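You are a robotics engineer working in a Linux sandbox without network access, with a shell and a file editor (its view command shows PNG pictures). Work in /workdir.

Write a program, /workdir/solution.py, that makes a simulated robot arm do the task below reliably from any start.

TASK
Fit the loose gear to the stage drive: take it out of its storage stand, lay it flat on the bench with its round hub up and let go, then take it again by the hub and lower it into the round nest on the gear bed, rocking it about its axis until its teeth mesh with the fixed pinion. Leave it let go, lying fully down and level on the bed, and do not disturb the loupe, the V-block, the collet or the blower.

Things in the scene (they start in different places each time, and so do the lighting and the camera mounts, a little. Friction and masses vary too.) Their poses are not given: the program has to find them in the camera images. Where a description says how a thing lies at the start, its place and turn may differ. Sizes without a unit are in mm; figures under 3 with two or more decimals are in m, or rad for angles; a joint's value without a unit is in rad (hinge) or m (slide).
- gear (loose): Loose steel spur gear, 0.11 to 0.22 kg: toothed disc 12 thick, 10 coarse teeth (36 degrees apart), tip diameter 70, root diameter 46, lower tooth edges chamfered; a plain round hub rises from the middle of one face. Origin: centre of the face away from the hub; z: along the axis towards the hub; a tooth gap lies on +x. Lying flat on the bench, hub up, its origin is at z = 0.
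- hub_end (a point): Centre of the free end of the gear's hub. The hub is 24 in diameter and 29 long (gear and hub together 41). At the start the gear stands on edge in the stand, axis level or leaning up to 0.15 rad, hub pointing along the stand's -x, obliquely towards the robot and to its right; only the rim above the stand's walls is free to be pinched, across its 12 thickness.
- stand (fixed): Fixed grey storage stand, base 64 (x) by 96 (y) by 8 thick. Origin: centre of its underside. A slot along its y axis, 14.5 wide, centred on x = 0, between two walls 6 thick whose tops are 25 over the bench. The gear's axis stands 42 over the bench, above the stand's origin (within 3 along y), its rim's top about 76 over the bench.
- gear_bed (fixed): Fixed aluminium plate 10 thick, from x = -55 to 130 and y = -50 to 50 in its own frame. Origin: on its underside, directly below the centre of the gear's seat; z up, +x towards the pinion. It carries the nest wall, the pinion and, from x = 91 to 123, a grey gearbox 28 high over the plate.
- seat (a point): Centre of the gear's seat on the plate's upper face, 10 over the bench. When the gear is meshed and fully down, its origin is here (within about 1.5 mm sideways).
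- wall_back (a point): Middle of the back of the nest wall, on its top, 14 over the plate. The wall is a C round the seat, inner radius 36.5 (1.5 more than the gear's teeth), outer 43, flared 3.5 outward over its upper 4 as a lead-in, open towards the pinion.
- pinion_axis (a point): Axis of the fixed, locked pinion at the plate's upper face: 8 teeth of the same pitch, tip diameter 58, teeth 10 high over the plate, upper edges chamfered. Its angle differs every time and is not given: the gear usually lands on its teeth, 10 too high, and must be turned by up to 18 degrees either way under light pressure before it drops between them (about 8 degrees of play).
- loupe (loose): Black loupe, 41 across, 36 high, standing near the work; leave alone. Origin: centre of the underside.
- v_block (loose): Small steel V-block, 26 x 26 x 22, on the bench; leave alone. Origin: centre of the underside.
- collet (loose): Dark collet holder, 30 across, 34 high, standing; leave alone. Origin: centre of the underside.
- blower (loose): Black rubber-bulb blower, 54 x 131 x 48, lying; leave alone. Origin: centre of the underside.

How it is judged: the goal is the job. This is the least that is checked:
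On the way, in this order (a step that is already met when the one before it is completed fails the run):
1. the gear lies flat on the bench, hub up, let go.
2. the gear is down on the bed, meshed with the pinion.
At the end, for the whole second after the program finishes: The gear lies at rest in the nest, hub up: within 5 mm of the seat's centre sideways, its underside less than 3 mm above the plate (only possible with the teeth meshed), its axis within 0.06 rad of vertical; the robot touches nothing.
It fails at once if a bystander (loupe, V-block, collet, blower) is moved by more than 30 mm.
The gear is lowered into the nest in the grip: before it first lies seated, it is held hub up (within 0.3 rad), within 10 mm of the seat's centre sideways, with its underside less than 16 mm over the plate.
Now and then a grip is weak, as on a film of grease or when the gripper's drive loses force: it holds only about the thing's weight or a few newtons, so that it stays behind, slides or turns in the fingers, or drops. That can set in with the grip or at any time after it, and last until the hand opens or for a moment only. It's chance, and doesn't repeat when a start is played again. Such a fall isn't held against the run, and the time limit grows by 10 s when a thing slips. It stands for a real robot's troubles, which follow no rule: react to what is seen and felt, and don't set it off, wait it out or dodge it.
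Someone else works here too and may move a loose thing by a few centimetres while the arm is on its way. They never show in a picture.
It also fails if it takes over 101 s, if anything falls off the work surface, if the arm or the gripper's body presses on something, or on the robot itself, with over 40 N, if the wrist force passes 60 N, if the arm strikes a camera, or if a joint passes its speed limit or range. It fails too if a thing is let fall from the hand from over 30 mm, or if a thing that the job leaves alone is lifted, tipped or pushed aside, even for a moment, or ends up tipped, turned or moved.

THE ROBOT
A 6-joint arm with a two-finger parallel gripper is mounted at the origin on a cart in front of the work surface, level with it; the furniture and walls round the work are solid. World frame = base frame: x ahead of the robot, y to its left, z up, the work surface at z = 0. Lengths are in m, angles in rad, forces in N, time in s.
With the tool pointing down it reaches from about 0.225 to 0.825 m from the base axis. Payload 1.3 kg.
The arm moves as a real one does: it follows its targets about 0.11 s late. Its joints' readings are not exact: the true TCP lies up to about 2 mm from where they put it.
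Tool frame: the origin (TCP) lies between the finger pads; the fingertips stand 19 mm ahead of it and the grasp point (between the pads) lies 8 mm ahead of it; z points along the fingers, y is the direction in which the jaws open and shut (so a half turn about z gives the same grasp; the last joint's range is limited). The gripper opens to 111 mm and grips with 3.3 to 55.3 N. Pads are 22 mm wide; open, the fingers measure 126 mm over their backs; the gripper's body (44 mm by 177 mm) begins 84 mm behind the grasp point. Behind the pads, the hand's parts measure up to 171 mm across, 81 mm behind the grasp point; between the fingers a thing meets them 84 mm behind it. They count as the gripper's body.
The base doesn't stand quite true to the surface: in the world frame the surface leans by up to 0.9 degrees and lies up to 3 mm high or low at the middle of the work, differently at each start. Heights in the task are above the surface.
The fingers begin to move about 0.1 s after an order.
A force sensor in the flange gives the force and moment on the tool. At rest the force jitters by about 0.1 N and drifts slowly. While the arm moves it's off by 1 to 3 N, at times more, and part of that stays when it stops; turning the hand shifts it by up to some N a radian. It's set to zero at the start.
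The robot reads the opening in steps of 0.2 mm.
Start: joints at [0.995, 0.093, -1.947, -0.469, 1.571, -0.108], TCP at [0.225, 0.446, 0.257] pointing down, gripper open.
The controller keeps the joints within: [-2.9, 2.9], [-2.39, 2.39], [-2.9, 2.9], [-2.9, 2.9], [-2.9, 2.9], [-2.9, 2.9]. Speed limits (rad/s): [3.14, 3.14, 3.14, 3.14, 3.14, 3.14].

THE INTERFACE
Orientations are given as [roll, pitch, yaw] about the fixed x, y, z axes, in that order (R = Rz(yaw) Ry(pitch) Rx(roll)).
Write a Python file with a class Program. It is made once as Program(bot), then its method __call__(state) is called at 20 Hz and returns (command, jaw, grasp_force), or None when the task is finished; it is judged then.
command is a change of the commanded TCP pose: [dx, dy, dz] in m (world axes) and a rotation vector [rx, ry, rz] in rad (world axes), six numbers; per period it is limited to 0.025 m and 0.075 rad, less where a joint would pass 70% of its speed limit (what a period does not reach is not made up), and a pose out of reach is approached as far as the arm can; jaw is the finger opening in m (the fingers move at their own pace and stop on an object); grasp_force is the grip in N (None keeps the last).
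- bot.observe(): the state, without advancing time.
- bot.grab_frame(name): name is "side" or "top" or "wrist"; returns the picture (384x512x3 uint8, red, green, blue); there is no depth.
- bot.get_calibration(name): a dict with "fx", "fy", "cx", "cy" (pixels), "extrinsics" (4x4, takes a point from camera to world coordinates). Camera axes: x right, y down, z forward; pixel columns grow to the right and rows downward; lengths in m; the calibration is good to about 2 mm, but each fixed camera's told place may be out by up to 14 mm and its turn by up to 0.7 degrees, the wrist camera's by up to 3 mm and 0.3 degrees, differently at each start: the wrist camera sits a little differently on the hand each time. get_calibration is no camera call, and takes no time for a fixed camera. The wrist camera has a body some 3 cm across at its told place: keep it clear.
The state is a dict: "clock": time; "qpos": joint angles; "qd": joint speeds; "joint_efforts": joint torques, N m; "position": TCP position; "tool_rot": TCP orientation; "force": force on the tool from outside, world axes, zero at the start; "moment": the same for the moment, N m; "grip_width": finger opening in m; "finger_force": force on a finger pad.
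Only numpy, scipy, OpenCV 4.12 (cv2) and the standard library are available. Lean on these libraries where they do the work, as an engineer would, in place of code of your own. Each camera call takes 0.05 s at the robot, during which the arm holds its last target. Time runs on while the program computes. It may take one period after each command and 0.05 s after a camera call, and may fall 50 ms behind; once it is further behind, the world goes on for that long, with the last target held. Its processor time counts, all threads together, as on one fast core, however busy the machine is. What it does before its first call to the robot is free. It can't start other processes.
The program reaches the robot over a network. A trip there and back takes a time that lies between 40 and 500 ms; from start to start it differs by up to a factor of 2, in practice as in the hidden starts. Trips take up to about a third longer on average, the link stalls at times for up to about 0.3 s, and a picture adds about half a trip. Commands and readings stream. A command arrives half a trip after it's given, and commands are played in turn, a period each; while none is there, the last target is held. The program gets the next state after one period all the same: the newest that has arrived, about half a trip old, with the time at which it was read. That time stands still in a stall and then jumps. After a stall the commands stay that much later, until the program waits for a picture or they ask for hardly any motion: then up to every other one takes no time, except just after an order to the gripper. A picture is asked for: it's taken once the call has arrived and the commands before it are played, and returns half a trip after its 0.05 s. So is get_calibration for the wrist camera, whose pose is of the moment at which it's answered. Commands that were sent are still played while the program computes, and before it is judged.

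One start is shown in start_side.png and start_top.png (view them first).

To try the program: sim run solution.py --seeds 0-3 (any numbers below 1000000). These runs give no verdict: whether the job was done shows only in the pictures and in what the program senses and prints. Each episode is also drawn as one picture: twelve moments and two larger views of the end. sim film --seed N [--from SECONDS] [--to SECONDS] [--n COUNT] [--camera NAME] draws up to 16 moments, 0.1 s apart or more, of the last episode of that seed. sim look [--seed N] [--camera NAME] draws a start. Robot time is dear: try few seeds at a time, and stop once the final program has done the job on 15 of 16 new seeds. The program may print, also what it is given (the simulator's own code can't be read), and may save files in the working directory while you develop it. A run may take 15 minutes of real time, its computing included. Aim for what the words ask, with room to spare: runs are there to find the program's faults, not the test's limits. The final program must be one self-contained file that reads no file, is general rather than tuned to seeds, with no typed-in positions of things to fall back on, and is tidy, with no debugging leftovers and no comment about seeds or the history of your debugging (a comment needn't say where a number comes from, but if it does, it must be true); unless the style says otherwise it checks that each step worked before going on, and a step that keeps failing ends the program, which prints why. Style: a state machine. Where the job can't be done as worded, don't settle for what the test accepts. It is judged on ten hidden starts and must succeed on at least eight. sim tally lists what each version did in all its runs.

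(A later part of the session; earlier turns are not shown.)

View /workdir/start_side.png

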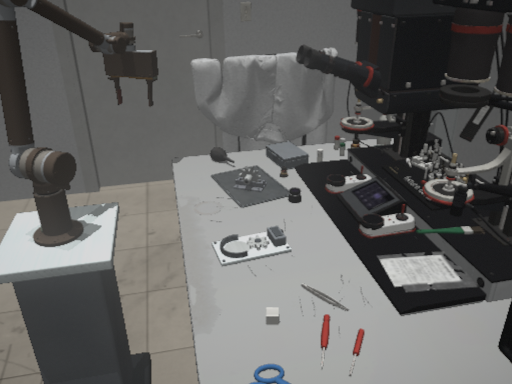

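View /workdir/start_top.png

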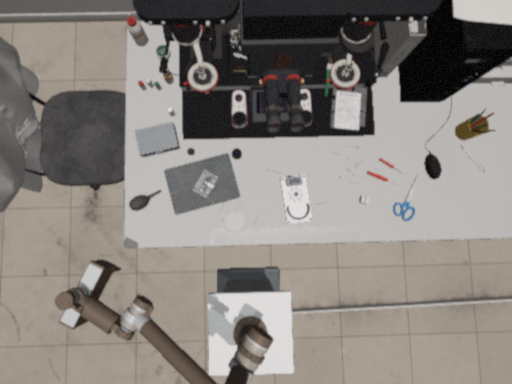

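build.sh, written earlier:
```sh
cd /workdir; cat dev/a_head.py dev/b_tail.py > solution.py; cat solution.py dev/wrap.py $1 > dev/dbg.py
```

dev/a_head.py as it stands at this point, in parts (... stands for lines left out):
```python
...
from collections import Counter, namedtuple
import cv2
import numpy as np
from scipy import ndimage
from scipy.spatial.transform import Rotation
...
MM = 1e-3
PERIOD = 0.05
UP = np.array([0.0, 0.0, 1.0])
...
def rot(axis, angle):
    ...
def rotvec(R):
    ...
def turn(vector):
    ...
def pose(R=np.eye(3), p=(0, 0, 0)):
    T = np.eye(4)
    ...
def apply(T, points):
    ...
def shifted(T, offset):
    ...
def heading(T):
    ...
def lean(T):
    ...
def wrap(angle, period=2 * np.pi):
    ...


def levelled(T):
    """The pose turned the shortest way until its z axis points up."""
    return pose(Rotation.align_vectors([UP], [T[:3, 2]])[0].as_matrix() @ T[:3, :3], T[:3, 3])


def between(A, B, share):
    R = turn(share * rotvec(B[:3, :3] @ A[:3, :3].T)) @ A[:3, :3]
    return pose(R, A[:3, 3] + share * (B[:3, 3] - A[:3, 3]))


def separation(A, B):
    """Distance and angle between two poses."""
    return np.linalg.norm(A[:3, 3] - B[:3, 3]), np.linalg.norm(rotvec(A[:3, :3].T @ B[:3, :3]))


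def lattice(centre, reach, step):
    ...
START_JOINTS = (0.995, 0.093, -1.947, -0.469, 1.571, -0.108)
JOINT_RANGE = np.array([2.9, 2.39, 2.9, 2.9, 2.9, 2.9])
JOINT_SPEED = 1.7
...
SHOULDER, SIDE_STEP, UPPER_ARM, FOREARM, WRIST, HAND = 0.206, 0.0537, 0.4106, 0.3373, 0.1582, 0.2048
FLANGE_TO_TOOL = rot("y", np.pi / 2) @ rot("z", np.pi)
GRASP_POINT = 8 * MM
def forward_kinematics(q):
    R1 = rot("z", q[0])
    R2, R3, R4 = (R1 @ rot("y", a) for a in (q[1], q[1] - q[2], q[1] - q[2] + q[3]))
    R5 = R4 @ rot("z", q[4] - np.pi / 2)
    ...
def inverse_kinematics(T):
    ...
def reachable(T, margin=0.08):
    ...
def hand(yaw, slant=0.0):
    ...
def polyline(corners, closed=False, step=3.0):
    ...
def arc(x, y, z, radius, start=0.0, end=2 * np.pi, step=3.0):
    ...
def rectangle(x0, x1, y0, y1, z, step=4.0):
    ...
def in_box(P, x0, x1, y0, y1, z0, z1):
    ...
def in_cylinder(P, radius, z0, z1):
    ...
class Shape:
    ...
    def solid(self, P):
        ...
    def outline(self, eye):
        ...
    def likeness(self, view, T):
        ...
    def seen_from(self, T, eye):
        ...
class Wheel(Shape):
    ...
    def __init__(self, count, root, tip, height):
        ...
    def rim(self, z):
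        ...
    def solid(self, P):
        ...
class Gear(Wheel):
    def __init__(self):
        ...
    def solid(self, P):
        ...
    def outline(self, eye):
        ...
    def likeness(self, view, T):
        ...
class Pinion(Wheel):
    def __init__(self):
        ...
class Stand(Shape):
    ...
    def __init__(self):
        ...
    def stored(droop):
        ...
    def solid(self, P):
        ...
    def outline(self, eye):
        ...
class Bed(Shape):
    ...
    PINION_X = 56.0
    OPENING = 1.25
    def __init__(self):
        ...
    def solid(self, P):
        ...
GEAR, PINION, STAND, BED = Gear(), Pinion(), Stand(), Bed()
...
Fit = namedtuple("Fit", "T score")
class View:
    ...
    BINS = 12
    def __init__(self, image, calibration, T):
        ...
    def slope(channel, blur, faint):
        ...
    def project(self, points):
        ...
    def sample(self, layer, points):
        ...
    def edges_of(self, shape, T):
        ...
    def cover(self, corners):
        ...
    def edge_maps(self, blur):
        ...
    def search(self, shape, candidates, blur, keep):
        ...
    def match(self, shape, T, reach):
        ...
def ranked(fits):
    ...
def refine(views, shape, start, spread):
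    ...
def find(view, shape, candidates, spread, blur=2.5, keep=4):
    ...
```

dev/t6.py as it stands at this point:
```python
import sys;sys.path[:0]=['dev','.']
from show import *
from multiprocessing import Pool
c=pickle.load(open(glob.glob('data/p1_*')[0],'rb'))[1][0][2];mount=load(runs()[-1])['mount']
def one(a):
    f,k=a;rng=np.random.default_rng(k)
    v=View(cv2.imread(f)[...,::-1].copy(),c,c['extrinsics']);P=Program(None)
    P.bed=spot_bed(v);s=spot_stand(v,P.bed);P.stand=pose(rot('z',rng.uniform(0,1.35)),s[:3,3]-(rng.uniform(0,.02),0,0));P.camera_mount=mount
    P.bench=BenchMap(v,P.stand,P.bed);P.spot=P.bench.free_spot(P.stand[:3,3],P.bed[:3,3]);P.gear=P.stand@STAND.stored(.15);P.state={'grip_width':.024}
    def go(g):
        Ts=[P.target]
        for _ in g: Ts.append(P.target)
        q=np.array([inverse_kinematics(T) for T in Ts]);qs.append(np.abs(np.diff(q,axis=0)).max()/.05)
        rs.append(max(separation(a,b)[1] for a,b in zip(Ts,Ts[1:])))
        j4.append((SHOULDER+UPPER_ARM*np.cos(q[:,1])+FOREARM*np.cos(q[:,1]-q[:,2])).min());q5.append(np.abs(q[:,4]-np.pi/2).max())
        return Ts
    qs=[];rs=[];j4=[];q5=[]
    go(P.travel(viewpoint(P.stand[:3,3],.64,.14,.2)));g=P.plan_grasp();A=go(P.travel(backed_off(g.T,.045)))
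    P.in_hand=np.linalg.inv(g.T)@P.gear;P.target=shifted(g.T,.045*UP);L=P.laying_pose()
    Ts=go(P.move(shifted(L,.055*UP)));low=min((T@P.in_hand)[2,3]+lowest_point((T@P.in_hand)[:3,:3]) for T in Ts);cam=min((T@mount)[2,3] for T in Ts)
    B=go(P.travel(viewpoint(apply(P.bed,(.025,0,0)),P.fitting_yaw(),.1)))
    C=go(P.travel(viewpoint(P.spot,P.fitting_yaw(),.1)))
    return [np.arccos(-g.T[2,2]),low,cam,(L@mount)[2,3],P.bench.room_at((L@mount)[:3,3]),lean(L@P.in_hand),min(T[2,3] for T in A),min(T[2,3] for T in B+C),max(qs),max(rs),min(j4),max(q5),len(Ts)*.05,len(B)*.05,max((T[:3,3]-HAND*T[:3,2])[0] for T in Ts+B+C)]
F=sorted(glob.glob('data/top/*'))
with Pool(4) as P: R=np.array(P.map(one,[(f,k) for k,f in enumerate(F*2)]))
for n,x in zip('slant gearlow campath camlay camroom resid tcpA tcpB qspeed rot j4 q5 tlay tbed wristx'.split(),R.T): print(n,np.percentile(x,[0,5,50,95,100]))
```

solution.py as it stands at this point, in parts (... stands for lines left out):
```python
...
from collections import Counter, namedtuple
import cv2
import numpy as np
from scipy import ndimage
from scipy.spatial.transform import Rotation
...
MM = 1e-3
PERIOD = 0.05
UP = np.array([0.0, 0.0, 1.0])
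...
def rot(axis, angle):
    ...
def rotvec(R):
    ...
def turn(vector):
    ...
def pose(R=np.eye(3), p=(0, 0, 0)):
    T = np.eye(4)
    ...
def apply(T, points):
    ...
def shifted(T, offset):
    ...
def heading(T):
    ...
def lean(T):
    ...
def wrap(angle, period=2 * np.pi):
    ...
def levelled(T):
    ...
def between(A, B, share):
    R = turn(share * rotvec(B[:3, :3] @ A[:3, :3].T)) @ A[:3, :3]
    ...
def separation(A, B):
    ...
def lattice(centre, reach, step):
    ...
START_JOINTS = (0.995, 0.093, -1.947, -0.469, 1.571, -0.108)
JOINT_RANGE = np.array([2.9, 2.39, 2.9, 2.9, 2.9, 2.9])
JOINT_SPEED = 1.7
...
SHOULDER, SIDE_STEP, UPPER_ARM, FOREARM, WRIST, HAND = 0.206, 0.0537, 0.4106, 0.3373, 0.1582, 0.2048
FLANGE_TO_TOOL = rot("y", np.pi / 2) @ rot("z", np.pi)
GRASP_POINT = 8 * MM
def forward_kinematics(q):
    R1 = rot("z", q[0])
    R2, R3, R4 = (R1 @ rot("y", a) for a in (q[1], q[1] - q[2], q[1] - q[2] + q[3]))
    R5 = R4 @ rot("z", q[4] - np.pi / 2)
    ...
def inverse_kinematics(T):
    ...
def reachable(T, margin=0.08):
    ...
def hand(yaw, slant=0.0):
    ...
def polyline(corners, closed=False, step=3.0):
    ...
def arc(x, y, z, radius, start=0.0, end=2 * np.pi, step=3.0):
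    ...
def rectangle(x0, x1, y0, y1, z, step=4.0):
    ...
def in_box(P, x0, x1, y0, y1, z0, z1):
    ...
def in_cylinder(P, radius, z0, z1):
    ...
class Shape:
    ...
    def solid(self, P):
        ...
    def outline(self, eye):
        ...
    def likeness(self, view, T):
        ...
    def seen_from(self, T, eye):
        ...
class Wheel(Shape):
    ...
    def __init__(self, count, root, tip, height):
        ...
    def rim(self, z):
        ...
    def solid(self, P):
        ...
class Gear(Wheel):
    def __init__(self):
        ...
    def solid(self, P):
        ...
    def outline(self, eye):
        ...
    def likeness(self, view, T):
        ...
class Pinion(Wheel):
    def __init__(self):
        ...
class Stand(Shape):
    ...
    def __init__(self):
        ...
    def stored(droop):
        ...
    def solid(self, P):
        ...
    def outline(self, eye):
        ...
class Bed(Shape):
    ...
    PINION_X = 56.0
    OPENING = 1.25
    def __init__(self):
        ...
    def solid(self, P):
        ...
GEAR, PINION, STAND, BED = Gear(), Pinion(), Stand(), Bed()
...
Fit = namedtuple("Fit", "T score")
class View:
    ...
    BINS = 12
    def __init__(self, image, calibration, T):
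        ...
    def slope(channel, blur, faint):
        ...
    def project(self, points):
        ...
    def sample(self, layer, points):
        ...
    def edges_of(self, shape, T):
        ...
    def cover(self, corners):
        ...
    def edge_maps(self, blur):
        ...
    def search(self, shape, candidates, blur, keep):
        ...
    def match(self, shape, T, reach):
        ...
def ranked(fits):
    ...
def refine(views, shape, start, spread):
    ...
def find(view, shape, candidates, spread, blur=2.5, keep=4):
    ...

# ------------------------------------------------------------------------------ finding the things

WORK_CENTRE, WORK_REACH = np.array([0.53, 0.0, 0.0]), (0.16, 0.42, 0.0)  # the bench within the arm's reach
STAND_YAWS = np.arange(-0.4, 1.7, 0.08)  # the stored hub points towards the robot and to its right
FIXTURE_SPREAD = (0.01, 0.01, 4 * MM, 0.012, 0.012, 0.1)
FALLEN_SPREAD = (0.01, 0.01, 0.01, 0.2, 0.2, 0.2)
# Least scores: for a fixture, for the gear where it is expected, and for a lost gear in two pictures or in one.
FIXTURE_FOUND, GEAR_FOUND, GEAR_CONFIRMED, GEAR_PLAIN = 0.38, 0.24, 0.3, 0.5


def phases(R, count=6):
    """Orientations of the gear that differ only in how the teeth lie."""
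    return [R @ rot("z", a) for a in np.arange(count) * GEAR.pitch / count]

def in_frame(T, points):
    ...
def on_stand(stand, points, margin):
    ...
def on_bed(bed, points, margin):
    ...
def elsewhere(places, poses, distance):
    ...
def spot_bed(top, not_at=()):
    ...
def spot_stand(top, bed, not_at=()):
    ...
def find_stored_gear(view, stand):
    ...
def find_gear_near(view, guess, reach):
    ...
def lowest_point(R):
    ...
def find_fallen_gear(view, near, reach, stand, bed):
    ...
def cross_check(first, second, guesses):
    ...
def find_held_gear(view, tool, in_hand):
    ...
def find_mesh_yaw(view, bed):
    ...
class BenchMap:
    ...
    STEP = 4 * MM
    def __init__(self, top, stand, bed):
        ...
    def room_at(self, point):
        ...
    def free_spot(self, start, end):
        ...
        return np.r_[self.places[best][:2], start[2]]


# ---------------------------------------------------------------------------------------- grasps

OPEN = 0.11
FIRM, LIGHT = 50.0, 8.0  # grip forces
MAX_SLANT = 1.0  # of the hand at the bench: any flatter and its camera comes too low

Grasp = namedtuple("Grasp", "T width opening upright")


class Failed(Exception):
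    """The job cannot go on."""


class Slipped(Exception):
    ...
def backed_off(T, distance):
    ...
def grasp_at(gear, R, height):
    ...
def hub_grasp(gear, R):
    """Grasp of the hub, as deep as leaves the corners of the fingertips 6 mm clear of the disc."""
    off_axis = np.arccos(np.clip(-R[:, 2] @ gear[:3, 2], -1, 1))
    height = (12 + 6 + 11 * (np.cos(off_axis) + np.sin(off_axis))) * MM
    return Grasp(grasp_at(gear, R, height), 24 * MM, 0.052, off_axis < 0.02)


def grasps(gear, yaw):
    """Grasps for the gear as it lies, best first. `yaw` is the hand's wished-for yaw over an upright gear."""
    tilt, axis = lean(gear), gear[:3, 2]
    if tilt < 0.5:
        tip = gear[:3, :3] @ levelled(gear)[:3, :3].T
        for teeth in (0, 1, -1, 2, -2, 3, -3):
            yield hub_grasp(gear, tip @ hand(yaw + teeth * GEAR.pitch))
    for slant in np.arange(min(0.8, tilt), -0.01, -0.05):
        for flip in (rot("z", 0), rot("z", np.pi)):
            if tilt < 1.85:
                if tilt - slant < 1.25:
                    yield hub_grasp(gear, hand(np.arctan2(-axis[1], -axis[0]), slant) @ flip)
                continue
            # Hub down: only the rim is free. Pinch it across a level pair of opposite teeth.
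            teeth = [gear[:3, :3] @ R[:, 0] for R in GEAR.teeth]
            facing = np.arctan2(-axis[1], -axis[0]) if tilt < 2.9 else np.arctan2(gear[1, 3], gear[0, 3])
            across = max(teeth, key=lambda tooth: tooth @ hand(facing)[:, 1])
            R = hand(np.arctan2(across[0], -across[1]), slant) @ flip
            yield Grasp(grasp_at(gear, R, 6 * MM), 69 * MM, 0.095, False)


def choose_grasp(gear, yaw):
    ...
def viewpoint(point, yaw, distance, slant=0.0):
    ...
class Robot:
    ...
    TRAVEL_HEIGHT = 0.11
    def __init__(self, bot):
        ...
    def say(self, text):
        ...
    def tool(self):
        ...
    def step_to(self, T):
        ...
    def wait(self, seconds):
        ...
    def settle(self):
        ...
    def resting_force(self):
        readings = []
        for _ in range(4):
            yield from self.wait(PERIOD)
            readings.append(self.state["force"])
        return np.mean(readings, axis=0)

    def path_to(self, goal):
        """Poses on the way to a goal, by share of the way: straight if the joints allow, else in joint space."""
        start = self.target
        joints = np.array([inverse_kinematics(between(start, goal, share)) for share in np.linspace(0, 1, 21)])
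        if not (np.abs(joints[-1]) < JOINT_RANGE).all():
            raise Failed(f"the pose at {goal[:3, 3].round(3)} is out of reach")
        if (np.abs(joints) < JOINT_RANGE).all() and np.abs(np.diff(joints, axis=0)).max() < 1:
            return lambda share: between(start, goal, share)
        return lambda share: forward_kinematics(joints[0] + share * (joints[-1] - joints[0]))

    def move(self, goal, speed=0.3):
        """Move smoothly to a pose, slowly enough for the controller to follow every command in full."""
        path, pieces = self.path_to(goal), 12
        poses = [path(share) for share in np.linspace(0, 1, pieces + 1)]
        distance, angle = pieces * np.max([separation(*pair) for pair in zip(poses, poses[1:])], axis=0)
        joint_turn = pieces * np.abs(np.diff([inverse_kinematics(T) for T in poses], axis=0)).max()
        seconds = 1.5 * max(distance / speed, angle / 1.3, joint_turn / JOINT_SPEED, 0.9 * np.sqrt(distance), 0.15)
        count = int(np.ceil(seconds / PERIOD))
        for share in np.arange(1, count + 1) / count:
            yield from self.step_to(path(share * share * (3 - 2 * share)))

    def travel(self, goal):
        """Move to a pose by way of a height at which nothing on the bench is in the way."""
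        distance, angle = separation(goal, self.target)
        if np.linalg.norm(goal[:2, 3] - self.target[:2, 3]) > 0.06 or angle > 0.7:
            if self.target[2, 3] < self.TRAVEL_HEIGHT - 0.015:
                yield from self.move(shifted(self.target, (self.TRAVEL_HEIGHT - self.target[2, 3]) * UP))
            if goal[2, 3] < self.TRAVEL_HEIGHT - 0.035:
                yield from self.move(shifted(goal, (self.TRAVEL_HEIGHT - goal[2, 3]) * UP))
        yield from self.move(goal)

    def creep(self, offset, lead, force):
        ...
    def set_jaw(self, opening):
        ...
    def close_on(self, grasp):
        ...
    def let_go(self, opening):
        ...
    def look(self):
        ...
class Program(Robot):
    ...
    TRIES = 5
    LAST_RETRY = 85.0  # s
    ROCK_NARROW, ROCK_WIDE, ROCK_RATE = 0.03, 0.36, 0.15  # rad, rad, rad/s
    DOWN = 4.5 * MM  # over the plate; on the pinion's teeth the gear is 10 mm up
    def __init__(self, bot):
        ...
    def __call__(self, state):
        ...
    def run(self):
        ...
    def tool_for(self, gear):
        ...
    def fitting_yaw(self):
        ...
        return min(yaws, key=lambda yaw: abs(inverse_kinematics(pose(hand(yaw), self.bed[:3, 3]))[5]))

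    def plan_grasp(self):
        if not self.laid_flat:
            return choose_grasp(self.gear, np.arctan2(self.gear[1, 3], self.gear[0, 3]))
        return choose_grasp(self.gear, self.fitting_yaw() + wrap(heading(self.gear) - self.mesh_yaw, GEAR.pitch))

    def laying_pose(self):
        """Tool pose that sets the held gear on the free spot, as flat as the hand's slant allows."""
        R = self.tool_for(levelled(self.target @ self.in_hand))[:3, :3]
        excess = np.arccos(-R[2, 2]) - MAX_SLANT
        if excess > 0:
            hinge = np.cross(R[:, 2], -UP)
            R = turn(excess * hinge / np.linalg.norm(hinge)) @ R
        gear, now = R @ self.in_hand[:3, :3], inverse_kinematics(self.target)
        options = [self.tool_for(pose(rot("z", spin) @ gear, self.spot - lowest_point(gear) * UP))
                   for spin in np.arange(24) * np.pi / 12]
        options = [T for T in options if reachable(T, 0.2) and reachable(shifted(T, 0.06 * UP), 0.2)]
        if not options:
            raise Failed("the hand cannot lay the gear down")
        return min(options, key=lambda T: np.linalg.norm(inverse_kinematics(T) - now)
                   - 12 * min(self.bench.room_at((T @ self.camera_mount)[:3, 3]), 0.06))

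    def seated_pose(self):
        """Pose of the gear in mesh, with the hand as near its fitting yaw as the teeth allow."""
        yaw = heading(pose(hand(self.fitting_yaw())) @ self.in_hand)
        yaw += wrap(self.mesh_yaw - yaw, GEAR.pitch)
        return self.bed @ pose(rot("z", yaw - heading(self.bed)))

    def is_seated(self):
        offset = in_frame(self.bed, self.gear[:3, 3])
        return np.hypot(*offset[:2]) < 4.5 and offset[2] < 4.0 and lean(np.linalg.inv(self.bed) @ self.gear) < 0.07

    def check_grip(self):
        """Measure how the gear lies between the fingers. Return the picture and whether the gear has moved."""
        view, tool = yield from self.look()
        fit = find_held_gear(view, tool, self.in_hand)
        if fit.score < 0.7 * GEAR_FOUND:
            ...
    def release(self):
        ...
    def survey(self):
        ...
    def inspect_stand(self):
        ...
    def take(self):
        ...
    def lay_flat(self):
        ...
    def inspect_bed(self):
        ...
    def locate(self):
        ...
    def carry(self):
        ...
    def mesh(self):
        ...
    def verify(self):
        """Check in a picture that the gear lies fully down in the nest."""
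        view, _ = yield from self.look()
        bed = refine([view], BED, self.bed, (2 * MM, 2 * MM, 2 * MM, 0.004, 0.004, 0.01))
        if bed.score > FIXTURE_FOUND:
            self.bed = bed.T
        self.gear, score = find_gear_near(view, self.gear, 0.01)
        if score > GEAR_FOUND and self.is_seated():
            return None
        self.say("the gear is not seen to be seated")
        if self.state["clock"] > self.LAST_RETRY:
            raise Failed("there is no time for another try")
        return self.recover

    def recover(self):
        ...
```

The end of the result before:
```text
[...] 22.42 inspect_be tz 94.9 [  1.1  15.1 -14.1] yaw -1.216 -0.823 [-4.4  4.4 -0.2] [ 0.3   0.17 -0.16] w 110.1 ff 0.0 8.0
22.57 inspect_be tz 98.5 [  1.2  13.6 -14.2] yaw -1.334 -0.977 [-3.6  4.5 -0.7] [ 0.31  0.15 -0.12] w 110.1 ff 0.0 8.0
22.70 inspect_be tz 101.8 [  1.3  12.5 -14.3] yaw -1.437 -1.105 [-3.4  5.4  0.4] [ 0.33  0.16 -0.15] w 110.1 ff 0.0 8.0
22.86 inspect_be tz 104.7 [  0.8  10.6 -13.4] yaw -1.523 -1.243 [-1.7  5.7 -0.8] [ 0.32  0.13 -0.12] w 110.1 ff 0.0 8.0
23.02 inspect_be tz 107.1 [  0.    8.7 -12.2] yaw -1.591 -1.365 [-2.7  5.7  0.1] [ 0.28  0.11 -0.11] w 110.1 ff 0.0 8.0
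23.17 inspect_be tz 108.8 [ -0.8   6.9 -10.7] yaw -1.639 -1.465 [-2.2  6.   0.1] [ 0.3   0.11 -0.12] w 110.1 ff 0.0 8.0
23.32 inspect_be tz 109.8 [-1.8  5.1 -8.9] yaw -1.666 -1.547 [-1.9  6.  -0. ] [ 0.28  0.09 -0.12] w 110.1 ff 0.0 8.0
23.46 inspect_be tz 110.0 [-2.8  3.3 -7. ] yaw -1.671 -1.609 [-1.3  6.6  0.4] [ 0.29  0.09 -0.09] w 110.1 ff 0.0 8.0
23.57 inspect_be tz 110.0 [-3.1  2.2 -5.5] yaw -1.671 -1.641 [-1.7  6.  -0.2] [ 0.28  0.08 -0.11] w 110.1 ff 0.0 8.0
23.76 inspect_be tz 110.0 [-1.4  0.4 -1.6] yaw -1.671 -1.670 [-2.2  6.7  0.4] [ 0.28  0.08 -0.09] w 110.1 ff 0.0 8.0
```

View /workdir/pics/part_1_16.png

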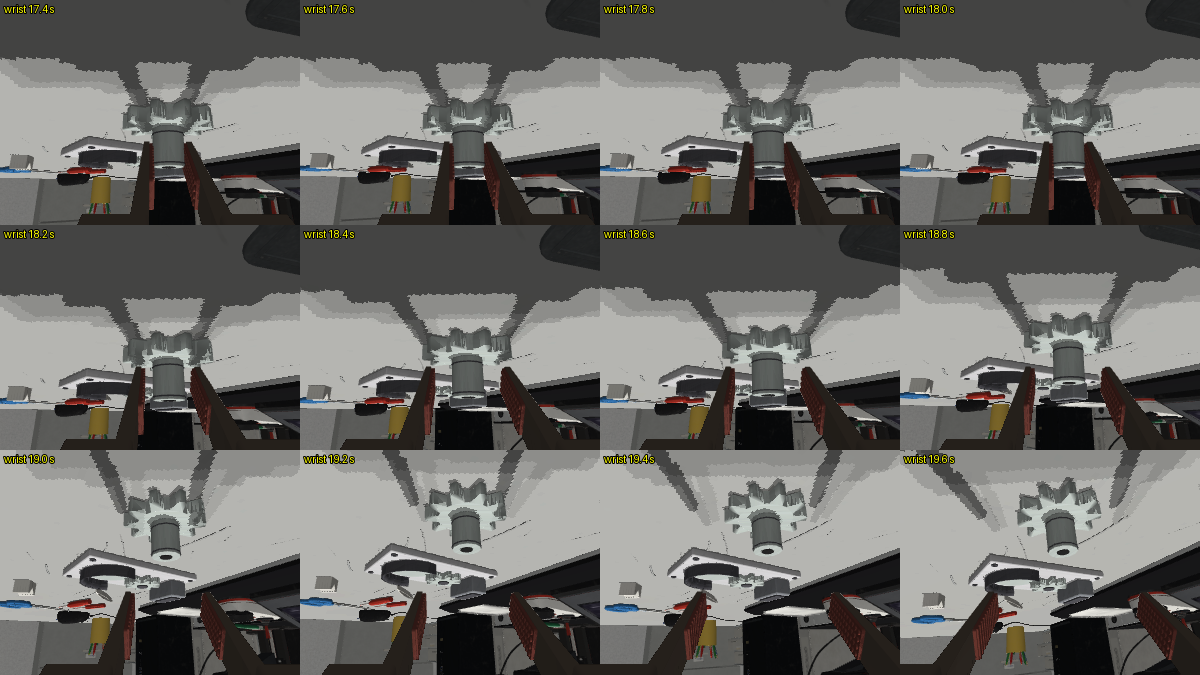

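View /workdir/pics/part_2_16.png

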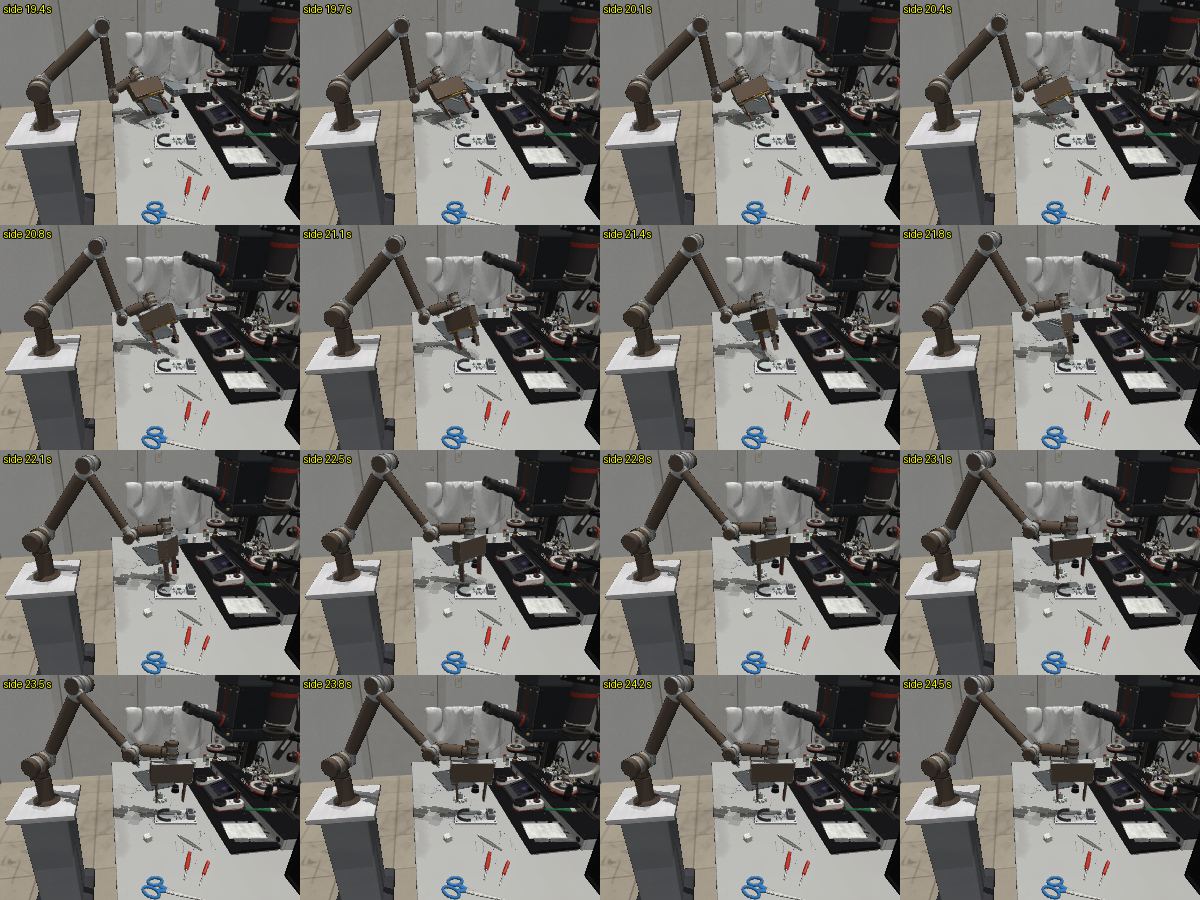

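```bash
cd /workdir; python3 - <<'E'
s=open('/workdir/dev/b_tail.py').read()
i=s.index("    def path_to(self");j=s.index("    def move(self")
s=s[:i]+'''    def path_to(self, goal):
        """The straight way to a goal, as a function of the share gone.

        Yaw and slant change evenly, so that the jaws stay level; the yaw goes the way round that the joints allow.
        """
        start = self.target
        first, last = (Rotation.from_matrix(T[:3, :3]).as_euler("xyz") for T in (start, goal))
        for extra_turn in (0, 2 * np.pi, -2 * np.pi):
            def path(share, change=wrap(last - first) + extra_turn * UP):
                return pose(rot("xyz", first + share * change), start[:3, 3] + share * (goal - start)[:3, 3])

            poses = [path(share) for share in np.linspace(0, 1, 21)]
            if all(reachable(T, margin=0.01) for T in poses):
                if np.abs(np.diff([inverse_kinematics(T) for T in poses], axis=0)).max() < 1:
                    return path
        return None

'''+s[j:]
s=s.replace('''        path, pieces = self.path_to(goal), 12
''','''        path, pieces = self.path_to(goal), 12
        if path is None:
            yield from self.move_by_upright(goal, speed)
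            return
''')
s=s.replace('''    def travel(self''','''    def move_by_upright(self, goal, speed):
        """Stand the hand upright before turning it, for when a joint's limit bars turning it aslant."""
        height = max(self.target[2, 3], goal[2, 3], self.TRAVEL_HEIGHT)
        for T in (*(pose(hand(heading(end)), (*end[:2, 3], height)) for end in (self.target, goal)), goal):
            if self.path_to(T) is None:
                raise Failed(f"the pose at {goal[:3, 3].round(3)} is out of reach")
            yield from self.move(T, speed)

    def travel(self''')
s=s.replace('''        gear, now = R @ self.in_hand[:3, :3], inverse_kinematics(self.target)
''','''        gear = R @ self.in_hand[:3, :3]
''')
i=s.index("        return min(options, key=lambda T: np.linalg.norm(inverse");j=s.index("    def seated_pose")
s=s[:i]+'''        now, later = inverse_kinematics(self.target), inverse_kinematics(pose(hand(self.fitting_yaw()), self.spot))

        def cost(T):
            q, room = inverse_kinematics(T), self.bench.room_at((T @ self.camera_mount)[:3, 3])
            return np.linalg.norm(q - now) + 0.5 * np.linalg.norm(q - later) - 20 * min(room, 0.06)

        return min(options, key=cost)

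'''+s[j:]
s=s.replace('''as flat as the hand's slant allows."""''','''as flat as the hand's slant allows.

        Of the ways to turn the hand, one that keeps the arm's travel short and the low camera over bare bench.
        """''')
s=s.replace("if score > GEAR_FOUND and self.is_seated():","if score > GEAR_PLAIN and self.is_seated():")
s=s.replace("and for a lost gear in two pictures or in one.","for a lost gear in two pictures, beyond doubt.").replace("GEAR_PLAIN = 0.38, 0.24, 0.3, 0.5","GEAR_PLAIN = 0.38, 0.24, 0.3, 0.48")
open('/workdir/dev/b_tail.py','w').write(s)
s=open('/workdir/dev/a_head.py').read()
i=s.index("def between(");j=s.index("def separation(")
open('/workdir/dev/a_head.py','w').write(s[:i]+s[j:])
s=open('/workdir/dev/t6.py').read()
s=s.replace("P.state={","""mode=sys.argv[1]
    if mode!='stand':
        R=rot('z',rng.uniform(-3.14,3.14))@rot('y',float(mode))@rot('z',0 if float(mode)>2 else rng.uniform(0,1));p=P.spot+(s[:3,3]-P.spot)*rng.uniform(0,1);P.gear=pose(R,p-(lowest_point(R)-(.008 if float(mode)<2 else 0))*UP)
    P.state={""").replace(";mode=","\n    mode=")
s=s.replace("go(P.travel(viewpoint(P.stand[:3,3],.64,.14,.2)))","go(P.travel(viewpoint(P.gear[:3,3],.64 if mode=='stand' else np.arctan2(P.gear[1,3],P.gear[0,3]),.14,.2 if mode=='stand' else .65)))")
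s=s.replace("min(T[2,3] for T in A),min(T[2,3] for T in B+C)","min(tip(T) for T in A),min(tip(T) for T in B+C)").replace("def one(a):","tip=lambda T:apply(T,[(x,y,.019) for x in(-.011,.011) for y in(-.063,.063)])[:,2].min()\ndef one(a):\n    try: return one_(a)\n    except Failed as e: print(e);return [np.nan]*15\ndef one_(a):").replace("np.percentile","np.nanpercentile").replace("F*2","F")
open('/workdir/dev/t6.py','w').write(s)
E
sh dev/build.sh; export OMP_NUM_THREADS=1 OPENBLAS_NUM_THREADS=1; for m in stand 0.3 1.0 1.5 2.22 3.14; do echo == $m; python3 dev/t6.py $m | cut -c1-70 | paste - - -; done
```

```text
== stand
slant [0.75 0.8  0.8  0.8  0.8 ]	gearlow [0.0346 0.0346 0.0346 0.0346 0.0346]	campath [0.1078 0.1166 0.1166 0.1166 0.1166]
camlay [0.0528 0.0616 0.0616 0.0616 0.0616]	camroom [0.     0.021  0.06   0.08   0.0962]	resid [0. 0. 0. 0. 0.]
tcpA [0.0537 0.0537 0.0537 0.0537 0.0553]	tcpB [0.073 0.073 0.073 0.073 0.073]	qspeed [1.1874 1.2226 1.639  1.686  1.693 ]
rot [0.0428 0.0449 0.0643 0.065  0.065 ]	j4 [0.1042 0.1047 0.1258 0.1914 0.2062]	q5 [0.5002 0.7302 0.8941 0.9202 0.9497]
tlay [2.15  2.24  3.625 5.37  5.85 ]	tbed [1.4   1.4   1.8   6.135 6.75 ]	wristx [0.4591 0.4824 0.5681 0.681  0.7086]
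== 0.3
slant [0.3 0.3 0.3 0.3 0.3]	gearlow [0.053 0.053 0.053 0.053 0.053]	campath [0.2135 0.2138 0.2379 0.2379 0.2379]
camlay [0.1829 0.1829 0.1829 0.1829 0.1829]	camroom [0.0283 0.0373 0.0695 0.1055 0.1246]	resid [0. 0. 0. 0. 0.]
tcpA [0.0596 0.0596 0.0628 0.0722 0.0752]	tcpB [0.073 0.073 0.073 0.073 0.073]	qspeed [1.1392 1.2586 1.4871 1.5824 1.5999]
rot [0.0525 0.0625 0.0636 0.0647 0.0649]	j4 [0.1765 0.1765 0.1769 0.2458 0.2769]	q5 [0.0774 0.103  0.2178 0.2996 0.3   ]
tlay [0.4   0.55  0.825 1.35  1.4  ]	tbed [1.05   1.2075 1.65   2.35   2.45  ]	wristx [0.4478 0.4744 0.5697 0.6293 0.64  ]
== 1.0
slant [0.55 0.8  0.8  0.8  0.8 ]	gearlow [0.0474 0.0476 0.0476 0.0476 0.0476]	campath [0.1478 0.1478 0.2206 0.2206 0.2206]
camlay [0.1357 0.1656 0.1656 0.198  0.198 ]	camroom [0.028  0.0444 0.066  0.1184 0.124 ]	resid [0. 0. 0. 0. 0.]
tcpA [0.07   0.07   0.07   0.07   0.0783]	tcpB [0.073 0.073 0.073 0.073 0.073]	qspeed [1.1496 1.2913 1.5189 1.6861 1.7054]
rot [0.0412 0.0547 0.0641 0.0649 0.065 ]	j4 [0.1204 0.1252 0.1874 0.2496 0.2828]	q5 [0.1065 0.1835 0.7197 0.7986 0.7996]
tlay [1.25   1.25   1.9    2.7925 3.6   ]	tbed [0.95 1.05 1.65 3.55 3.65]	wristx [0.4478 0.4698 0.5876 0.7115 0.7379]
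== 1.5
slant [0.55 0.8  0.8  0.8  0.8 ]	gearlow [0.0388 0.0389 0.0389 0.0389 0.0389]	campath [0.1115 0.1389 0.1536 0.1536 0.1536]
camlay [0.0565 0.0986 0.0986 0.2038 0.2038]	camroom [0.0305 0.0506 0.0642 0.0841 0.096 ]	resid [0. 0. 0. 0. 0.]
tcpA [0.0611 0.0611 0.0611 0.0611 0.0685]	tcpB [0.073 0.073 0.073 0.073 0.073]	qspeed [1.1678 1.3192 1.5007 1.692  1.7019]
rot [0.0446 0.053  0.0641 0.0649 0.0649]	j4 [0.1115 0.1165 0.19   0.2306 0.2661]	q5 [0.2564 0.5999 0.7265 0.7991 0.8609]
tlay [1.8  1.85 3.05 3.8  4.1 ]	tbed [1.15   1.2    1.75   3.6925 4.6   ]	wristx [0.4478 0.5087 0.5976 0.7174 0.745 ]
== 2.22
slant [0.6 0.8 0.8 0.8 0.8]	gearlow [0.0372 0.0372 0.0372 0.0372 0.0401]	campath [0.0892 0.0892 0.0892 0.1252 0.1252]
camlay [0.0342 0.0342 0.0342 0.1716 0.1716]	camroom [0.     0.     0.0613 0.0796 0.096 ]	resid [0.42 0.42 0.42 0.42 0.62]
tcpA [0.0473 0.0473 0.0473 0.0473 0.0534]	tcpB [0.0596 0.0596 0.0596 0.0596 0.065 ]	qspeed [1.1361 1.242  1.4983 1.6919 1.7097]
rot [0.0515 0.0557 0.0639 0.0649 0.0649]	j4 [0.0979 0.1052 0.1861 0.227  0.2808]	q5 [0.5956 0.7107 0.9656 0.9998 0.9999]
tlay [2.15   2.15   3.45   4.4425 5.5   ]	tbed [1.5    1.5    1.85   4.5525 7.8   ]	wristx [0.4478 0.5109 0.6029 0.6944 0.7589]
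== 3.14
slant [0.6  0.65 0.8  0.8  0.8 ]	gearlow [0.0431 0.0431 0.0431 0.0434 0.0434]	campath [0.1046 0.1048 0.1049 0.105  0.105 ]
camlay [0.0496 0.0498 0.0499 0.05   0.05  ]	camroom [0.     0.     0.0445 0.0795 0.084 ]	resid [1.34   1.34   1.3421 1.4919 1.5403]
tcpA [0.0508 0.0508 0.0508 0.0554 0.0569]	tcpB [0.0749 0.075  0.0752 0.0753 0.0753]	qspeed [1.2341 1.261  1.4132 1.5396 1.5708]
rot [0.0368 0.039  0.0582 0.0645 0.0649]	j4 [0.1012 0.1012 0.1053 0.1454 0.1671]	q5 [0.8774 0.9072 0.9818 0.9997 1.    ]
tlay [3.3   3.4   3.8   5.805 6.   ]	tbed [1.5    1.5    1.85   4.3625 6.95  ]	wristx [0.4446 0.4816 0.5577 0.6075 0.64  ]
/workdir/solution.py:908: RuntimeWarning: invalid value encountered in arccos
  excess = np.arccos(-R[2, 2]) - MAX_SLANT
/workdir/solution.py:908: RuntimeWarning: invalid value encountered in arccos
  excess = np.arccos(-R[2, 2]) - MAX_SLANT
/workdir/solution.py:908: RuntimeWarning: invalid value encountered in arccos
  excess = np.arccos(-R[2, 2]) - MAX_SLANT
```

```bash
cd /workdir; python3 - <<'E'
s=open('/workdir/dev/b_tail.py').read()
i=s.index("    def laying_pose");j=s.index("    def seated_pose")
s=s[:i]+'''    def laying_pose(self):
        """Tool pose that sets the held gear on the free spot, as flat as the hand's slant allows.

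        Of the ways to turn the hand, it takes one with little travel and with the camera, if low, over bare bench.
        """
        R = self.tool_for(levelled(self.target @ self.in_hand))[:3, :3]
        excess = np.pi - lean(R) - self.grasp.max_slant
        if excess > 0:
            hinge = np.cross(R[:, 2], -UP)
            R = turn(excess * hinge / np.linalg.norm(hinge)) @ R
        gear, now = R @ self.in_hand[:3, :3], inverse_kinematics(self.target)
        options = [self.tool_for(pose(rot("z", spin) @ gear, self.spot - lowest_point(gear) * UP))
                   for spin in np.arange(24) * np.pi / 12]
        options = [T for T in options if reachable(T, 0.2) and reachable(shifted(T, 0.06 * UP), 0.2)
                   and backed_off(T, HAND)[0, 3] < WORK_CENTRE[0] + WORK_REACH[0]]
        if not options:
            raise Failed("the hand cannot lay the gear down")

        def cost(T):
            camera = (T @ self.camera_mount)[:3, 3]
            crowding = max(0.055 - self.bench.room_at(camera), 0) if camera[2] < 0.085 else 0
            return np.linalg.norm(inverse_kinematics(T) - now) + 60 * crowding

        return min(options, key=cost)

'''+s[j:]
s=s.replace('''MAX_SLANT = 1.0  # of the hand at the bench: any flatter and its camera comes too low

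Grasp = namedtuple("Grasp", "T width opening upright")''','''
# Tool pose; the gear's width between the pads; the opening on the way in; the most the hand may slant
# when it sets the gear down, to keep its camera clear of the bench; whether it is along the gear's axis.
Grasp = namedtuple("Grasp", "T width opening max_slant upright")''')
s=s.replace("24 * MM, 0.052, off_axis","24 * MM, 0.052, 1.0, off_axis").replace("69 * MM, 0.095, False","69 * MM, 0.095, 0.88, False")
open('/workdir/dev/b_tail.py','w').write(s)
s=open('/workdir/dev/t6.py').read()
s=s.replace("g=P.plan_grasp();","g=P.grasp=P.plan_grasp();")
open('/workdir/dev/t6.py','w').write(s)
E
sh dev/build.sh; export OMP_NUM_THREADS=1 OPENBLAS_NUM_THREADS=1; for m in stand 2.22; do echo == $m; python3 dev/t6.py $m | cut -c1-70 | paste - - -; done; sim run dev/dbg.py --seeds 200-203 | grep -v "fit Pinion" | cut -c1-150
```

```text
== stand
slant [0.75 0.8  0.8  0.8  0.8 ]	gearlow [0.0346 0.0346 0.0346 0.0346 0.0346]	campath [0.1078 0.1166 0.1166 0.1166 0.1166]
camlay [0.0528 0.0616 0.0616 0.0616 0.0616]	camroom [0.0482 0.0513 0.0648 0.0784 0.0844]	resid [0. 0. 0. 0. 0.]
tcpA [0.0537 0.0537 0.0537 0.0537 0.0553]	tcpB [0.073 0.073 0.073 0.073 0.073]	qspeed [1.1124 1.1814 1.6427 1.686  1.693 ]
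rot [0.04   0.0437 0.0619 0.0647 0.0649]	j4 [0.1042 0.1047 0.1258 0.1878 0.204 ]	q5 [0.5918 0.8025 0.8806 0.9198 0.9473]
tlay [2.15   2.15   3.325  4.6925 5.35  ]	tbed [1.5   1.75  5.175 6.95  7.7  ]	wristx [0.4794 0.5281 0.5954 0.6515 0.6836]
== 2.22
slant [0.6 0.8 0.8 0.8 0.8]	gearlow [0.0391 0.0391 0.0391 0.0391 0.0412]	campath [0.1133 0.1133 0.1133 0.1252 0.1252]
camlay [0.0583 0.0583 0.0583 0.1841 0.1841]	camroom [0.032  0.0449 0.0649 0.084  0.1123]	resid [0.54 0.54 0.54 0.54 0.74]
tcpA [0.0473 0.0473 0.0473 0.0473 0.0534]	tcpB [0.0627 0.0627 0.0627 0.0627 0.0675]	qspeed [1.1697 1.2304 1.4802 1.6919 1.7097]
rot [0.0461 0.0505 0.0635 0.0648 0.0649]	j4 [0.0979 0.1052 0.1761 0.2302 0.2808]	q5 [0.5956 0.7437 0.8178 0.8786 0.8799]
tlay [2.    2.05  3.2   4.035 5.2  ]	tbed [1.35   1.5    4.075  6.4425 7.    ]	wristx [0.4478 0.5325 0.6076 0.6914 0.7589]
seed 200: ran (45.71 s, 1.8 s of it while the program computed)
  peaks (forces smoothed over 0.04 s; joint_speed as a share of its limit): {'wrist_N': 8.59, 'joint_speed': 0.52}
  printed:
      0.0 s  survey
      0.7 s  inspect_stand
          fit Stand 0.69 p=[547.8 141.3  -2. ] z=[-0.002 -0.001  1.   ] yaw=0.384 cpu=0.15
          fit Gear 0.44 p=[547.9 142.5  40.9] z=[-0.919 -0.379 -0.114] yaw=-2.765 cpu=0.07
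      3.8 s  take
          fit Gear 0.40 p=[550.2 142.9  41.3] z=[-0.916 -0.375 -0.139] yaw=-2.729 cpu=0.06
     11.0 s  the grip does not reach its force; gripping anew
     13.1 s  lay_flat
          fit Gear 0.53 p=[420.  38.  27.] z=[ 0.01  -0.043  0.999] yaw=1.714 cpu=0.06
          fit Gear 0.48 p=[420.6  33.   25.4] z=[ 0.019 -0.038  0.999] yaw=1.699 cpu=0.14
          in hand [28.6 -1.8 27.7] moved [ 2.2 -1.8 -0.8] [-0.013  0.043 -0.016]
          release z-spot 0.9 slant 0.95 cam [0.3868 0.2051 0.0561]
     21.6 s  inspect_bed
          fit Bed 0.83 p=[ 456.4 -101.5    9. ] z=[-0.004  0.002  1.   ] yaw=-0.287 cpu=0.09
     27.1 s  locate
          fit Gear 0.70 p=[424.5  37.2  -1.8] z=[-0.014 -0.005  1.   ] yaw=1.738 cpu=0.10
     28.8 s  take
          fit Gear 0.64 p=[424.7  37.8  -1.2] z=[-0.016 -0.005  1.   ] yaw=1.743 cpu=0.08
     34.6 s  carry
          fit Gear 0.61 p=[ 457.8 -102.7   36.7] z=[-0.004 -0.002  1.   ] yaw=1.679 cpu=0.08
          fit Gear 0.59 p=[ 457.8 -102.3   35.4] z=[-0.002  0.006  1.   ] yaw=1.677 cpu=0.18
          in hand [ 0.6 -1.7 35.4] moved [ 0.6 -1.7 -1.6] [-0.002 -0.003 -0.003]
     36.8 s  mesh
          release at [ 2.5 -0.3  2. ] turn -0.020
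     43.2 s  verify
          fit Gear 0.64 p=[ 457.2 -101.1    9.3] z=[-0.014 -0.003  1.   ] yaw=1.674 cpu=0.06
          seated? [0.6 0.7 0.2] lean 0.009
     44.2 s  done: the gear is meshed and seated
    data/run_215581239.pkl spot [ 0.422   0.036  -0.0018]
seed 201: ran (47.32 s, 1.63 s of it while the program computed)
  peaks (forces smoothed over 0.04 s; joint_speed as a share of its limit): {'wrist_N': 8.02, 'joint_speed': 0.51}
  printed:
      0.0 s  survey
      0.7 s  inspect_stand
          fit Stand 0.68 p=[589.7 156.7  -3.7] z=[0.004 0.005 1.   ] yaw=0.674 cpu=0.12
          fit Gear 0.47 p=[589.7 157.7  39. ] z=[-0.772 -0.625 -0.116] yaw=2.500 cpu=0.06
      4.2 s  take
          fit Gear 0.38 p=[593.2 157.   39.2] z=[-0.776 -0.613 -0.148] yaw=2.438 cpu=0.06
     12.7 s  lay_flat
          fit Gear 0.53 p=[420.   30.6  26. ] z=[ 0.011 -0.035  0.999] yaw=2.341 cpu=0.06
          fit Gear 0.55 p=[420.2  29.6  25.7] z=[ 0.011 -0.033  0.999] yaw=2.340 cpu=0.13
          in hand [28.5 -1.5 26.2] moved [ 2.  -1.5 -2.1] [0.011 0.036 0.   ]
          release z-spot 1.1 slant 0.96 cam [0.3834 0.1953 0.0532]
     21.5 s  inspect_bed
          fit Bed 0.79 p=[ 447.5 -126.7    4.3] z=[ 0.001 -0.002  1.   ] yaw=0.078 cpu=0.08
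     26.8 s  locate
          fit Gear 0.69 p=[423.3  29.3  -4.2] z=[ 0.003 -0.01   1.   ] yaw=2.353 cpu=0.12
     29.0 s  take
          fit Gear 0.70 p=[423.8  29.9  -3.9] z=[ 0.    -0.013  1.   ] yaw=2.363 cpu=0.08
     35.5 s  carry
          fit Gear 0.60 p=[ 448.9 -126.9   31.7] z=[ 0.002 -0.005  1.   ] yaw=2.588 cpu=0.07
          fit Gear 0.56 p=[ 448.8 -126.5   30.6] z=[ 0.001 -0.001  1.   ] yaw=2.587 cpu=0.14
          in hand [ 0.3 -1.5 35.6] moved [ 0.3 -1.5 -1.4] [-0.001 -0.003  0.002]
     38.3 s  mesh
          release at [ 1.7 -1.9  1.7] turn -0.021
     44.6 s  verify
          fit Gear 0.65 p=[ 448.9 -126.8    5.2] z=[ 0.002 -0.015  1.   ] yaw=2.592 cpu=0.06
          seated? [ 0.7 -0.1  0.7] lean 0.012
     45.8 s  done: the gear is meshed and seated
    data/run_215579199.pkl spot [ 0.422   0.028  -0.0042]
seed 202: ran (43.15 s, 1.75 s of it while the program computed)
  peaks (forces smoothed over 0.04 s; joint_speed as a share of its limit): {'wrist_N': 6.92, 'joint_speed': 0.51}
  printed:
      0.0 s  survey
      0.7 s  inspect_stand
          fit Stand 0.64 p=[547.3 249.9  -4.9] z=[0. 0. 1.] yaw=0.653 cpu=0.14
          fit Gear 0.45 p=[549.  249.8  37.7] z=[-0.785 -0.605 -0.131] yaw=3.119 cpu=0.06
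      3.8 s  take
          fit Gear 0.40 p=[550.6 251.6  37.8] z=[-0.784 -0.601 -0.157] yaw=2.441 cpu=0.07
     10.6 s  lay_flat
          fit Gear 0.53 p=[431.5   1.9  24.2] z=[ 0.004 -0.024  1.   ] yaw=2.342 cpu=0.06
          fit Gear 0.53 p=[431.6   1.4  24.1] z=[ 0.003 -0.022  1.   ] yaw=2.342 cpu=0.14
          in hand [28.5 -2.1 27.1] moved [ 1.8 -2.1 -0.9] [-0.017  0.023 -0.014]
          release z-spot 5.0 slant 0.95 cam [0.3988 0.1685 0.0572]
     18.6 s  inspect_bed
          fit Bed 0.86 p=[ 415.4 -252.5    6.5] z=[ 0.003 -0.003  1.   ] yaw=0.168 cpu=0.08
     23.6 s  locate
          fit Gear 0.69 p=[437.3   5.   -2.8] z=[ 0.01  -0.007  1.   ] yaw=2.339 cpu=0.11
     26.2 s  take
          fit Gear 0.70 p=[437.9   5.2  -2.3] z=[ 0.008 -0.01   1.   ] yaw=2.336 cpu=0.08
     31.9 s  carry
          fit Gear 0.55 p=[ 417.7 -253.1   34. ] z=[-0.    -0.002  1.   ] yaw=2.469 cpu=0.08
          fit Gear 0.54 p=[ 417.5 -252.6   32.7] z=[-0.002  0.006  1.   ] yaw=2.470 cpu=0.18
          in hand [ 0.8 -2.3 35.6] moved [ 0.8 -2.3 -1.4] [ 0.003  0.001 -0.001]
     34.8 s  mesh
          release at [ 1.2 -2.3  2. ] turn 0.015
     40.6 s  verify
          fit Gear 0.67 p=[ 416.  -253.4    6.6] z=[ 0.007 -0.008  1.   ] yaw=2.489 cpu=0.06
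          seated? [ 0.4 -0.7  0.2] lean 0.006
     41.6 s  done: the gear is meshed and seated
    data/run_215576457.pkl spot [ 0.434   0.     -0.0028]
seed 203: ran (41.77 s, 1.72 s of it while the program computed)
  peaks (forces smoothed over 0.04 s; joint_speed as a share of its limit): {'wrist_N': 26.68, 'joint_speed': 0.51}
  printed:
      0.0 s  survey
      0.6 s  inspect_stand
          fit Stand 0.55 p=[592.2 227.5  -2.7] z=[0.003 0.001 1.   ] yaw=0.609 cpu=0.15
          fit Gear 0.36 p=[592.5 229.8  40. ] z=[-0.81  -0.575 -0.114] yaw=2.434 cpu=0.06
      3.8 s  take
          fit Gear 0.42 p=[594.8 230.4  40.1] z=[-0.813 -0.567 -0.131] yaw=2.359 cpu=0.06
     10.4 s  lay_flat
          fit Gear 0.48 p=[518.8 -49.4  26.1] z=[-0.02   0.05   0.999] yaw=-0.588 cpu=0.07
          fit Gear 0.46 p=[518.5 -48.6  25.9] z=[-0.019  0.049  0.999] yaw=-0.588 cpu=0.16
          in hand [28.2 -0.4 28.2] moved [ 2.  -0.4 -0.5] [-0.006  0.053 -0.007]
          release z-spot 5.1 slant 0.96 cam [ 0.5908 -0.2056  0.0594]
     18.6 s  inspect_bed
          fit Bed 0.75 p=[ 421.3 -305.8   10.1] z=[0.003 0.004 1.   ] yaw=-0.243 cpu=0.09
     20.8 s  locate
          fit Gear 0.65 p=[521.1 -49.6  -1.3] z=[-0.005  0.005  1.   ] yaw=-0.612 cpu=0.12
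     23.1 s  take
          fit Gear 0.65 p=[520.9 -48.8  -0.9] z=[-0.002  0.002  1.   ] yaw=-0.611 cpu=0.07
     30.4 s  carry
          fit Gear 0.48 p=[ 421.4 -306.7   36.6] z=[0.001 0.007 1.   ] yaw=-0.810 cpu=0.07
          fit Gear 0.48 p=[ 421.4 -306.8   36.7] z=[0.001 0.007 1.   ] yaw=-0.810 cpu=0.15
          in hand [ 0.6 -0.4 36.6] moved [ 0.6 -0.4 -0.4] [ 0.002  0.003 -0.004]
     33.2 s  mesh
          release at [ 2.1 -0.8  0.3] turn 0.020
     39.2 s  verify
          fit Gear 0.52 p=[ 424.2 -307.5   11. ] z=[-0.002  0.003  1.   ] yaw=-0.792 cpu=0.06
          seated? [ 2.7 -0.9  0.5] lean 0.004
     40.3 s  done: the gear is meshed and seated
    data/run_215579098.pkl spot [ 0.518  -0.048  -0.0013]
seed 200 drawn, picture: /workdir/pics/film_23_200.png
seed 201 drawn, picture: /workdir/pics/film_23_201.png
seed 202 drawn, picture: /workdir/pics/film_23_202.png
seed 203 drawn, picture: /workdir/pics/film_23_203.png
4 run
```

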